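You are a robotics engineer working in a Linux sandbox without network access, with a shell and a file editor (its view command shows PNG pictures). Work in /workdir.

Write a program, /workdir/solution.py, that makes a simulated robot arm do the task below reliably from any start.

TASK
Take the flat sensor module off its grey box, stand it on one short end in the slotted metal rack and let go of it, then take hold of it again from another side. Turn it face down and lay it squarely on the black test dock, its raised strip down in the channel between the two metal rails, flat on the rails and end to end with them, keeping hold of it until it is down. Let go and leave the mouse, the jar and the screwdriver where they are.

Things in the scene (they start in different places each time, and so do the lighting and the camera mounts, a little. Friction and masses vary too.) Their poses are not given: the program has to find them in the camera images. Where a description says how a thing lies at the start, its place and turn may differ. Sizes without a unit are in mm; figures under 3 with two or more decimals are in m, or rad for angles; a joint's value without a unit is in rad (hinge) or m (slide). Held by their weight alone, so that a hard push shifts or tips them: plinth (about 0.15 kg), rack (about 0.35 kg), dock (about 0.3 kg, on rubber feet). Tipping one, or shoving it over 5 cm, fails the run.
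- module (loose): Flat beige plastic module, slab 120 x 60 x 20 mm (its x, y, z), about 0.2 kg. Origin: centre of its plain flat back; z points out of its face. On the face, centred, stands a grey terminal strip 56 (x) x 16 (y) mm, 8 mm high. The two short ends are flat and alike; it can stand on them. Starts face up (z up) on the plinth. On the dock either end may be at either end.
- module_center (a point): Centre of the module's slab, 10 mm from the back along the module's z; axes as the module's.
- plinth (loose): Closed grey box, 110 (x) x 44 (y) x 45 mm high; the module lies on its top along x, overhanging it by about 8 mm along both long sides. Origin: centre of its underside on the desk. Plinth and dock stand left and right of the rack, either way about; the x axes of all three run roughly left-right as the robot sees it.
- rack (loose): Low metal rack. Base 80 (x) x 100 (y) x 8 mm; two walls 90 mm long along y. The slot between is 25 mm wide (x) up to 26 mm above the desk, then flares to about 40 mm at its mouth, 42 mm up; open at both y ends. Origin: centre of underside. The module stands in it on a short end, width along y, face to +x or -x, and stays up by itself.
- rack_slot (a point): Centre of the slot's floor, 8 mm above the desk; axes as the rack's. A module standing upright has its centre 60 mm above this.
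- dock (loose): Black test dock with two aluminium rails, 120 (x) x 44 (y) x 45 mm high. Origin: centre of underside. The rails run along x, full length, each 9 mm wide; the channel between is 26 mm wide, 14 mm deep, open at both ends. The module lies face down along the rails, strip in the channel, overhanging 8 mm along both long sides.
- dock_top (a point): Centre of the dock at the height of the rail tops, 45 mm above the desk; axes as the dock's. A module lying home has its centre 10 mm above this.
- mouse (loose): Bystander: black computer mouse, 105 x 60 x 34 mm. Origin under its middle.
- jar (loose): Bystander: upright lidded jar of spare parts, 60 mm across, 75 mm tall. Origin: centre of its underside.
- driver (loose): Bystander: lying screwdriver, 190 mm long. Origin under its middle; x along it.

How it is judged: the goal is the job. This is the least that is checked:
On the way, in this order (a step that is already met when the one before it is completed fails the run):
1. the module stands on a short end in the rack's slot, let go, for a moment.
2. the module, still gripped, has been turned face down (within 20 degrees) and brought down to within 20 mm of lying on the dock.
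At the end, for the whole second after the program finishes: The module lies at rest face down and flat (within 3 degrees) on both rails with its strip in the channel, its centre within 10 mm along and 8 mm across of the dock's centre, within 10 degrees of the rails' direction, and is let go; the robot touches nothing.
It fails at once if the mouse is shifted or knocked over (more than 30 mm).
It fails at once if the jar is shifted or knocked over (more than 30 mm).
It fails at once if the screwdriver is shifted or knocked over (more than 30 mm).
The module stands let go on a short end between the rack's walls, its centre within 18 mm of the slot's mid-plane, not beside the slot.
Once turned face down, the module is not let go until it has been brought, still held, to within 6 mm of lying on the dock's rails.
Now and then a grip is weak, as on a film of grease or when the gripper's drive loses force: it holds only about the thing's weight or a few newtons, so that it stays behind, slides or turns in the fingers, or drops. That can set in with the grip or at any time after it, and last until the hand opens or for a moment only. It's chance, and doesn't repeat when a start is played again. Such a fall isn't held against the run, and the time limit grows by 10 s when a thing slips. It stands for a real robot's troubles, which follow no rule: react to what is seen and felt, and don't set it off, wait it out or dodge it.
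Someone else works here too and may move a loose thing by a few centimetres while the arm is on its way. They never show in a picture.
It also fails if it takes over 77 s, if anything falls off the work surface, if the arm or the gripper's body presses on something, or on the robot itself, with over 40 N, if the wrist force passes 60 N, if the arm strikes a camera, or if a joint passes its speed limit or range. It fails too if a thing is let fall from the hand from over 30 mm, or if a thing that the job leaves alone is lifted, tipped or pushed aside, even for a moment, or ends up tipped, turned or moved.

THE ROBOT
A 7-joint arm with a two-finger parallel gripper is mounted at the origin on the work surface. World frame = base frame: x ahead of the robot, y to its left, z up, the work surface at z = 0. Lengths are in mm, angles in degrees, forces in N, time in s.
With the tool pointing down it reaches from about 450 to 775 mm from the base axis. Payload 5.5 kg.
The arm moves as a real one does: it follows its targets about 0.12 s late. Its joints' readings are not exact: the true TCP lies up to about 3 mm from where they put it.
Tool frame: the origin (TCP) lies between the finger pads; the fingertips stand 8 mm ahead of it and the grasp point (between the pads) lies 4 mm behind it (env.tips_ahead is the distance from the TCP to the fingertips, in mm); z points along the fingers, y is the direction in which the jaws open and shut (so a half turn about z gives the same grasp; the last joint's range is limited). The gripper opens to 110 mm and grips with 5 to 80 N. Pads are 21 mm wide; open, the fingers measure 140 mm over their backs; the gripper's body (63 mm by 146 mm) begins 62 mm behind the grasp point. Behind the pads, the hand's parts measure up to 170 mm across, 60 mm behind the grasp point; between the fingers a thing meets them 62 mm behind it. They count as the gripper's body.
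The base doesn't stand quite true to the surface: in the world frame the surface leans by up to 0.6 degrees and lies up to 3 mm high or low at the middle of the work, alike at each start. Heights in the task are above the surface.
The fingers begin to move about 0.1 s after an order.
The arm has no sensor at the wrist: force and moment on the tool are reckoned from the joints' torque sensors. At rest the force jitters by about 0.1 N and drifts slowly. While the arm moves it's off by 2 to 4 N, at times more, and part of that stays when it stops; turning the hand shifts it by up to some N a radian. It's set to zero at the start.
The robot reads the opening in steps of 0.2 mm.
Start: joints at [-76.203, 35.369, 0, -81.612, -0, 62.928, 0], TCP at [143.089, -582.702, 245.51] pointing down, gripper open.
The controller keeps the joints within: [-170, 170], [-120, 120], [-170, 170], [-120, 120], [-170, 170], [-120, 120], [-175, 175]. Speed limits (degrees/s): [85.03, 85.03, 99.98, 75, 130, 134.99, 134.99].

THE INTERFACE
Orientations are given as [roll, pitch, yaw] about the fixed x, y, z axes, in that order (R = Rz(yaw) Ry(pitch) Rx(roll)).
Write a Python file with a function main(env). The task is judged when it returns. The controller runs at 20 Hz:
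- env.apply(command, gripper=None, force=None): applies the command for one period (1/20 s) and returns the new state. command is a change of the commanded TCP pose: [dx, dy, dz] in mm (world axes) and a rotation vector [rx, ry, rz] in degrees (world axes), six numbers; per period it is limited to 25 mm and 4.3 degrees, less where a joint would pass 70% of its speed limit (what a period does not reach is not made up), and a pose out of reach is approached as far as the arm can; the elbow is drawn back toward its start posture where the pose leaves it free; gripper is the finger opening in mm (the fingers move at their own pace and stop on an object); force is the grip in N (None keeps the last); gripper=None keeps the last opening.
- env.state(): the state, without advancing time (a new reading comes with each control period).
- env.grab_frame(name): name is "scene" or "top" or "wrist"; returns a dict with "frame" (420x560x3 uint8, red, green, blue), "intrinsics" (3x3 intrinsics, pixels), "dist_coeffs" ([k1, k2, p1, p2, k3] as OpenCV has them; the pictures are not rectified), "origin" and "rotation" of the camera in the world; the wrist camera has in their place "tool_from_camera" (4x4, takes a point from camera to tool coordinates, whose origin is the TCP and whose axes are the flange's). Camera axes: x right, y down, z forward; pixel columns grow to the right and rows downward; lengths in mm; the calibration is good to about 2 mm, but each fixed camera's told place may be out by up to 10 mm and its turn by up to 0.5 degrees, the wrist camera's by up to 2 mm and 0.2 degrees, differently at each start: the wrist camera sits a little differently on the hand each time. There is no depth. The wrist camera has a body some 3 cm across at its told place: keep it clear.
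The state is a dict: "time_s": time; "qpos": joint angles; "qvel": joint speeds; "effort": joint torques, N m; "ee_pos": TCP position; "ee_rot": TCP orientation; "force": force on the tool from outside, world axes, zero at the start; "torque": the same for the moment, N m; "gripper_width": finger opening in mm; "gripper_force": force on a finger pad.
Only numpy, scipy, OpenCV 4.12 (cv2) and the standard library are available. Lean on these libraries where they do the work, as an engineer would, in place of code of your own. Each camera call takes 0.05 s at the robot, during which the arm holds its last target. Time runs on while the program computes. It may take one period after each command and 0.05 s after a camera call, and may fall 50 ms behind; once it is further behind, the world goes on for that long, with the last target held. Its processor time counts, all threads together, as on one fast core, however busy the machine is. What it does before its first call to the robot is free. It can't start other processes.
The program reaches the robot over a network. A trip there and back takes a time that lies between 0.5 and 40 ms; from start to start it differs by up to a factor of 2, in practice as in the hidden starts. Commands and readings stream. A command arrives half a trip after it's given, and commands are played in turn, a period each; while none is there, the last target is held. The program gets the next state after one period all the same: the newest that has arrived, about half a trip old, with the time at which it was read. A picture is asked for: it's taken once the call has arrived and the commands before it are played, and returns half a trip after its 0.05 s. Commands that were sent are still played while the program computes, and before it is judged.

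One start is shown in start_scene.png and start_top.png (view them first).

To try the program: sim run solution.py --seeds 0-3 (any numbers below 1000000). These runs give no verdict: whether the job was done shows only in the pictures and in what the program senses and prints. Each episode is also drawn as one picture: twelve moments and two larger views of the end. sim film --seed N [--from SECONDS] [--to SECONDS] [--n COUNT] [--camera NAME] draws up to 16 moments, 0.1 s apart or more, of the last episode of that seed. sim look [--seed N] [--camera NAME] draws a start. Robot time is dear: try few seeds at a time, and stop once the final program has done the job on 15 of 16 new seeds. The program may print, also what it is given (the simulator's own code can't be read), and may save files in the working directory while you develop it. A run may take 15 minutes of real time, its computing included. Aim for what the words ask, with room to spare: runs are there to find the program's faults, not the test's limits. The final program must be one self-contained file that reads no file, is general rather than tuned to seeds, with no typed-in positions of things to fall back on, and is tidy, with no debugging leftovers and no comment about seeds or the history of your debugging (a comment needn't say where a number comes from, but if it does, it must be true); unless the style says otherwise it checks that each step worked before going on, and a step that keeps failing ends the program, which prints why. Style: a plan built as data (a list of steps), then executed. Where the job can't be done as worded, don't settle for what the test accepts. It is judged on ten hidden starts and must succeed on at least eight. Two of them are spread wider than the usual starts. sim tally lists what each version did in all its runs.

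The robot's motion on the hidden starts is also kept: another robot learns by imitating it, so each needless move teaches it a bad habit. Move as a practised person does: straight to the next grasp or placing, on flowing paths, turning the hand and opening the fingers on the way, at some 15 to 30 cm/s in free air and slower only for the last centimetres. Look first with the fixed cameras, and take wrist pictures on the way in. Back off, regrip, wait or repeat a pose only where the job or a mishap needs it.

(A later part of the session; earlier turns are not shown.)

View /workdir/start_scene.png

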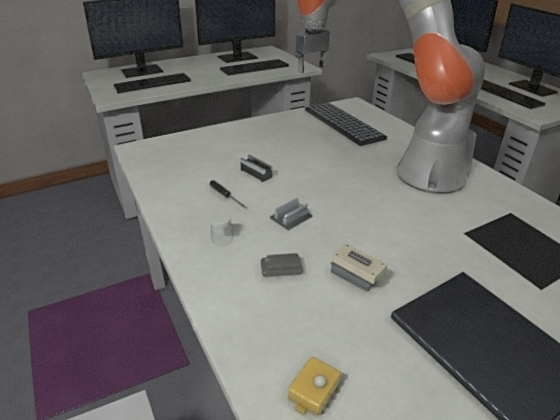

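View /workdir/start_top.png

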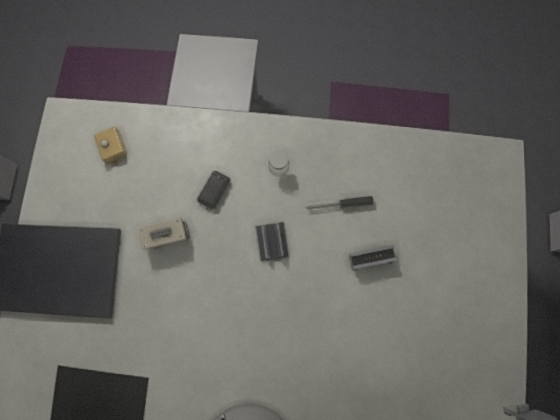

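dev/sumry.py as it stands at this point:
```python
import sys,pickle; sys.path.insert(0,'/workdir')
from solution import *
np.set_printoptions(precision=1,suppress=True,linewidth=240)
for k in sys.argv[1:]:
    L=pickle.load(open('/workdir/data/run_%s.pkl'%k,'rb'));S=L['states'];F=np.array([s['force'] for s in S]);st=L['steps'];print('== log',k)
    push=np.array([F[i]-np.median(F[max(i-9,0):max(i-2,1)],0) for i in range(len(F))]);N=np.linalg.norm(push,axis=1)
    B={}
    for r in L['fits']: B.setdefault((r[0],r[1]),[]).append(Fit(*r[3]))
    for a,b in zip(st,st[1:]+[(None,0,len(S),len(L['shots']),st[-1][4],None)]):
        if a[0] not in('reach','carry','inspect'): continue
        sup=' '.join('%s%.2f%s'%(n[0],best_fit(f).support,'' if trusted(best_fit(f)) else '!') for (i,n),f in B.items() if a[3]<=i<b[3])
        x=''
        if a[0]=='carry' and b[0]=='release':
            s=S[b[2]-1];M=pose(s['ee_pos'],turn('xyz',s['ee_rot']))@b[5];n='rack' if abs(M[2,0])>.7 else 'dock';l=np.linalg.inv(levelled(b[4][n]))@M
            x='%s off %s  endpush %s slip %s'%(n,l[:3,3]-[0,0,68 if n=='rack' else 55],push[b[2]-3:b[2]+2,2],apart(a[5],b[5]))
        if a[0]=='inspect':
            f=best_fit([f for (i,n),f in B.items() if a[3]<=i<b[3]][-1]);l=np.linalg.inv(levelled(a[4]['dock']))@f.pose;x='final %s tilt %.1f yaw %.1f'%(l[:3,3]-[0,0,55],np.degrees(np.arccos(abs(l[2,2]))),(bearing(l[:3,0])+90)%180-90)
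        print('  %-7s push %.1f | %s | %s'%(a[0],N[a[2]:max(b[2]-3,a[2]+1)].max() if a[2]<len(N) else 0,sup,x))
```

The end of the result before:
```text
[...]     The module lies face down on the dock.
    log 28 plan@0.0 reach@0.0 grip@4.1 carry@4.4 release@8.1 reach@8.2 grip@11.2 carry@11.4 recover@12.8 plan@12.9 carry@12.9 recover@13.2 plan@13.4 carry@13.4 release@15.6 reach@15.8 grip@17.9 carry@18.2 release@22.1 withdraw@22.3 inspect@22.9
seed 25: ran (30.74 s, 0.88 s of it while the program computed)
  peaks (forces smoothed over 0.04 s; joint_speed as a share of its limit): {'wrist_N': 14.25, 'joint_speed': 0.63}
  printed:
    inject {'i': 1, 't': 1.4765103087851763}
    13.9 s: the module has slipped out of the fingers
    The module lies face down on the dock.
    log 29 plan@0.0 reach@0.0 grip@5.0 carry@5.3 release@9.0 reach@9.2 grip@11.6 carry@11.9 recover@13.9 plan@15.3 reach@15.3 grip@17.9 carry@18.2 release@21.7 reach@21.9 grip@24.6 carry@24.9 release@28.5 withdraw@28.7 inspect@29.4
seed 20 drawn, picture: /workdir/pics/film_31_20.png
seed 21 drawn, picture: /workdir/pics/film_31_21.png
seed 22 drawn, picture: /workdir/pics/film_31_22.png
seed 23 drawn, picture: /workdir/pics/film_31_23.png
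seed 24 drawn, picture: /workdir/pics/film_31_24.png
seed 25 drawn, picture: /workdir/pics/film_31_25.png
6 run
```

```bash
cd /workdir; python3 dev/sumry.py 22 23 24 25 26 27 28 29; python3 dev/show.py 23 | sed -n 8,24p; python3 dev/show.py 28 f 7 | sed -n 14,32p
```

View /workdir/dev/m.png

```text
== log 22
  reach   push 3.6 | m0.93 m0.99 m0.97 | 
  carry   push 3.7 | m0.99 m1.00 r0.81 m1.00 r0.81 m0.99 r0.70 | 
  reach   push 3.7 | m0.93 | 
  carry   push 5.1 | m0.80 m0.90 d0.87 m0.91 d0.84 m0.85 d0.82 | dock off [-0.  -0.1  1.3]  endpush [ 0.6  9.5 14.9  4.1 -0.1] slip [0.5 0.4]
  inspect push 0.0 | m0.94 | final [-0.   0.   0.4] tilt 1.1 yaw 0.2
== log 23
  reach   push 4.0 | m0.69! m0.90 m0.98 | 
  carry   push 4.6 | m0.98 m1.00 r0.77 m1.00 r0.71 m0.91 r0.84 | 
  carry   push 5.8 | m0.77 | 
  carry   push 4.6 | m0.69 r0.82 m0.67 r0.87 m0.73 r0.82 | rack off [ 0.6 -0.   0.8]  endpush [-0.2  5.   4.   0.   0.1] slip [0.5 0.5]
  reach   push 4.0 | m0.93 | 
  carry   push 6.2 | m0.82 m0.86 d0.77! m0.86 d0.81 m0.90 d0.72 | dock off [ 0.1 -0.   1.2]  endpush [ 1.7  5.5 14.6  4.6  2.7] slip [3.  0.4]
  inspect push 0.0 | m0.94 | final [ 0.  -0.4  0.5] tilt 0.4 yaw 0.0
== log 24
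  reach   push 3.1 | m0.86 m0.97 m0.96 | 
  carry   push 4.4 | m0.98 m0.94 r0.91 m0.99 r0.73 m1.00 r0.68 m0.96 r0.74 | 
  reach   push 3.2 | m0.86 | 
  carry   push 4.4 | m0.71 m0.82 d0.73! m0.79 d0.87 m0.84 d0.80 | dock off [ 0.1 -0.   0.4]  endpush [ 3.3  4.6  3.6  1.3 -0.4] slip [0.2 0.2]
  inspect push 0.0 | m0.99 | final [ 0.8 -0.3  0.4] tilt 0.3 yaw 0.0
== log 25
  reach   push 3.4 | m0.85 m0.74 m1.00 | 
  carry   push 5.0 | m1.00 m0.89 r0.88 m0.93 r0.80 m0.96 r0.73 | rack off [-0.7  0.   1.6]  endpush [ 0.7 15.2 20.7  7.4  1.5] slip [1.3 0.4]
  reach   push 3.8 | m0.94 | 
  carry   push 5.4 | m0.72 m0.90 d0.71! m0.75 d0.77 | 
  reach   push 2.9 | m0.93 m0.97 m0.97 | 
  carry   push 5.8 | m0.88 d0.67! m0.94 d0.81 m0.85 d0.70 | dock off [-0.1 -0.3 -0. ]  endpush [ 2.2 18.4 20.8  5.  -0.9] slip [0.6 0.1]
  inspect push 0.0 | m0.99 | final [-0.4 -0.3 -0.6] tilt 0.8 yaw -0.0
== log 26
  reach   push 3.4 | m0.84 m0.95 m0.68 | 
  carry   push 5.6 | m1.00 m0.90 r0.57 m0.94 r0.80 m1.00 r0.69 | rack off [ 0.7  0.1 -0.1]  endpush [ 0.  14.3 20.3  6.5 -0.7] slip [1.  0.1]
  reach   push 3.8 | m0.95 | 
  carry   push 6.1 | m0.74 m0.65 | 
  reach   push 4.0 | m0.72 m0.49! m0.59 | 
  carry   push 5.2 | m0.55 m0.95 d0.00! m0.99 d0.84 m0.97 d0.77 | dock off [ 0.2 -0.2 -0.7]  endpush [ 3.  13.7 17.   5.1  1.2] slip [1.2 0.8]
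  inspect push 0.0 | m0.98 | final [ 0.6 -0.1 -1.3] tilt 0.1 yaw 0.2
== log 27
  reach   push 4.0 | m0.98! m1.00 m1.00 | 
  carry   push 5.5 | m1.00 m1.00 r0.83 m0.94 r0.80 m1.00 r0.74 | rack off [ 0.7 -0.   1.3]  endpush [-0.6 11.3 15.9  5.  -0.2] slip [1.2 0.6]
  reach   push 2.8 | m0.97 | 
  carry   push 6.6 | m0.79 m0.87 d0.91 m0.87 d0.82 m0.93 d0.74 | 
  reach   push 3.1 | m1.00 m0.97 m0.90 | 
  carry   push 6.6 | m1.00 d0.64 m1.00 d0.71 m0.98 d0.80 m1.00 d0.78 | dock off [ 0.1 -0.2 -0.6]  endpush [ 3.8 20.5 25.7  9.9  0.9] slip [0.4 0.4]
  inspect push 0.0 | m0.90 | final [ 0.3 -0.1 -0.8] tilt 0.6 yaw 0.2
== log 28
  reach   push 3.8 | m0.99 m0.99 m0.96 | 
  carry   push 5.4 | m0.99 m0.93 r0.87 m0.89 r0.73 m0.90 r0.61 | rack off [0.7 0.  0.3]  endpush [-0.2 13.  20.   7.6  1.3] slip [2.7 0.5]
  reach   push 3.4 | m0.72 | 
  carry   push 23.7 | m0.78 m0.81 | 
  carry   push 13.5 | m0.65 | 
  carry   push 5.3 | m0.80 r0.93 m0.74 r0.86 m0.75 r0.93 m0.81 r0.85 | rack off [0.5 0.  2.3]  endpush [ 0.2  8.5 19.1 10.3  3.4] slip [0.4 0.4]
  reach   push 4.5 | m0.79! m0.77 m0.71 | 
  carry   push 5.9 | m0.87 m0.81 d0.91 m0.60 d0.88 m0.53 d0.81 | dock off [-0.  -0.1  0.5]  endpush [2.7 5.3 5.5 4.3 2.8] slip [0.8 0.5]
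  inspect push 0.0 | m0.96 | final [ 0.7 -0.2 -0.3] tilt 0.3 yaw 0.2
== log 29
  reach   push 4.1 | m0.49! m1.00 m0.99 | 
  carry   push 5.3 | m1.00 m0.98 r0.55 m0.98 r0.85 m1.00 r0.85 | rack off [ 0.7 -0.1  0.8]  endpush [ 0.1 13.5 17.4  6.2  1.2] slip [2.4 0.5]
  reach   push 3.5 | m0.91 | 
  carry   push 6.8 | m0.79 m0.58 d0.94 | 
  reach   push 3.3 | m0.99 m0.99 m0.96 | 
  carry   push 6.0 | m0.99 m0.85 r0.87 m0.96 r0.67 m0.95 r0.71 | rack off [ 0.7 -0.1  0.9]  endpush [ 3.9 12.8 17.4  5.4  0.6] slip [0.4 0.3]
  reach   push 5.0 | m0.97 | 
  carry   push 4.7 | m0.83 m0.92 d0.94 m0.97 d0.85 m0.92 d0.75 | dock off [0.  0.  0.3]  endpush [0.7 5.  8.9 5.1 0.8] slip [1.  0.5]
  inspect push 0.0 | m0.98 | final [ 0.2 -0.1 -0.7] tilt 0.8 yaw -0.0
6 6.38 carry module (1) [ 573.3 -135.4  133.4] up [71.6  5.7 17.5] yaw -169.8 sup 1.00 n 114 spr 0.6 hand [-1.1  0.8 -7.1] 40.4
6 6.38 carry rack (4) [582.3 -84.8   1.7] up [-0.  0. 90.] yaw -166.4 sup 0.77 n 57 spr 1.3
7 6.83 carry module (1) [578.4 -95.4 126.1] up [86.9  1.5  2.8] yaw -166.6 sup 1.00 n 116 spr 0.6 hand [-1.1  0.7 -7. ] 39.7
7 6.83 carry rack (1) [582.2 -86.    1.1] up [ 0.1 -0.  89.9] yaw -166.5 sup 0.71 n 133 spr 0.6
8 7.08 carry module (6) [580.6 -85.8 105.6] up [89.8  0.2 -0. ] yaw -166.2 sup 0.91 n 129 spr 0.6 hand [-5.1  0.9 -2. ] 40.0
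8 7.08 carry rack (1) [582.  -86.8   1.1] up [ 0.1 -0.  89.9] yaw -166.5 sup 0.84 n 109 spr 0.5
9 7.58 recover module (6) [582.4 -87.1  95. ] up [89.7  0.2  0.2] yaw -166.1 sup 0.69 n 127 spr 1.0 hand [-6.9  0.9 -3.3] 40.4
10 7.88 carry module (6) [582.1 -87.1  86.9] up [89.7  0.2 -0.2] yaw -166.1 sup 0.77 n 107 spr 0.5 hand [-20.8   0.8  13.1] 39.9
11 8.08 recover module (1) [582.4 -86.9 103.9] up [88.7  0.1 -1.3] yaw -165.9 sup 0.70 n 138 spr 0.5 hand [-20.5   0.8  13.1] 38.8
12 8.38 carry module (1) [582.  -86.9 116.8] up [88.4  0.  -1.6] yaw -165.9 sup 0.69 n 138 spr 0.5 hand [-20.7   0.8  13.3] 38.5
12 8.38 carry rack (1) [581.9 -87.3   2.6] up [ 0. -0. 90.] yaw -166.5 sup 0.82 n 116 spr 0.6
13 8.88 carry module (1) [582.2 -87.  146.2] up [89.4  0.  -0.6] yaw -166.2 sup 0.67 n 139 spr 0.5 hand [-20.7   0.8  13.3] 38.6
13 8.88 carry rack (1) [581.7 -87.3   1.6] up [-0.1 -0.  89.9] yaw -166.5 sup 0.87 n 125 spr 0.6
14 9.14 carry module (1) [581.8 -86.6 114.1] up [89.8  0.2 -0.2] yaw -166.7 sup 0.73 n 137 spr 0.5 hand [-20.7   0.8  13.6] 38.4
14 9.14 carry rack (1) [581.9 -87.3   1.1] up [-0.1 -0.  89.9] yaw -166.5 sup 0.82 n 115 spr 0.6
15 12.54 reach module (4) [581.9 -85.1  65.8] up [89.2 -0.5  0.7] yaw -166.2 sup 0.93 n 68 spr 0.6 hand [15.1  1.6 29.6] 46.9
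16 13.69 carry module (1) [581.8 -85.2  78.5] up [89.3 -0.4  0.6] yaw -166.3 sup 0.82 n 77 spr 0.4 hand [-0.1  0.8  2.1] 50.0
9 10.55 reach module (4) [477.4 -52.4  65.7] up [89.  -0.9  0.3] yaw -165.5 sup 0.72 n 92 spr 0.5 hand [ 8.3  3.6 23.1] 37.1
10 11.70 carry module (1) [477.5 -52.4  78.7] up [89.  -0.9  0.5] yaw -165.3 sup 0.78 n 114 spr 0.3 hand [-0.3  2.9 -4.2] 39.7
11 12.30 carry module (6) [487.7 -16.1 110.2] up [78.9 -5.5 -9.6] yaw -168.1 sup 0.81 n 105 spr 0.4 hand [3.6 3.  2.8] 39.9
12 12.90 recover module (6) [509.8  19.5  57. ] up [79.5 -9.6 -4.1] yaw -172.7 sup 0.79 n 62 spr 4.5 hand [ 9.1  3.  57.3] 21.4
13 13.20 carry module (6) [508.9  18.7  69.5] up [79.7 -9.5 -4. ] yaw -172.7 sup 0.65 n 81 spr 0.9 hand [ 9.5  3.  57. ] 21.5
14 13.41 recover module (1) [509.2  18.8  82.1] up [79.7 -9.5 -4.1] yaw -172.9 sup 0.74 n 62 spr 1.2 hand [ 9.6  2.9 57.3] 21.6
15 13.71 carry module (1) [509.   18.7  94.9] up [79.7 -9.4 -4.1] yaw -173.1 sup 0.80 n 62 spr 1.1 hand [ 9.6  3.  57.4] 21.6
15 13.71 carry rack (4) [477.8 -53.5  -2.5] up [ 0.1 -0.  89.9] yaw -165.2 sup 0.93 n 223 spr 0.7
16 14.06 carry module (1) [503.1   4.8 123.9] up [81.7 -7.6 -3.2] yaw -171.4 sup 0.74 n 93 spr 0.7 hand [ 9.7  3.  57.6] 21.6
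16 14.06 carry rack (1) [478.1 -53.5  -3. ] up [ 0.1 -0.  89.8] yaw -165.1 sup 0.86 n 180 spr 0.9
17 14.36 carry module (1) [484.1 -38.7 127.4] up [87.9 -1.9 -0.8] yaw -166.6 sup 0.75 n 90 spr 0.8 hand [ 9.5  2.9 57. ] 21.6
17 14.36 carry rack (1) [478.6 -52.8  -2.8] up [ 0.2 -0.  89.8] yaw -165.2 sup 0.93 n 81 spr 1.5
18 14.61 carry module (1) [478.4 -51.9 110.2] up [89.8 -0.1 -0.2] yaw -165.4 sup 0.81 n 62 spr 1.2 hand [ 9.6  2.9 56.9] 21.6
18 14.61 carry rack (1) [478.4 -52.9  -3.4] up [ 0.2 -0.  89.8] yaw -165.0 sup 0.85 n 45 spr 1.4
19 16.27 reach module (4) [465.7 -57.8  66.3] up [88.3 -1.7  0.2] yaw -165.8 sup 0.79 n 62 spr 5.4 hand [ 11.5 -10.3  77.3] 24.3
20 16.67 reach module (4) [464.5 -58.4  65.6] up [88.6 -0.7  1.2] yaw -165.7 sup 0.77 n 73 spr 1.0 hand [ 23.2 -11.7  75.2] 35.6
21 17.12 reach module (1) [464.3 -58.6  65.1] up [89.2 -0.7  0.2] yaw -166.1 sup 0.71 n 88 spr 0.6 hand [17.3 -1.4 44. ] 40.4
22 18.42 carry module (1) [464.  -57.9  78.6] up [89.2 -0.8  0.2] yaw -165.8 sup 0.87 n 113 spr 0.4 hand [-0.1  2.9 -5.2] 39.9
23 20.37 carry module (1) [542.7 204.4 102.6] up [ 15.   -6.4 -73.6] yaw 166.9 sup 0.81 n 113 spr 0.3 hand [-0.1  2.9 -4.8] 39.8
```

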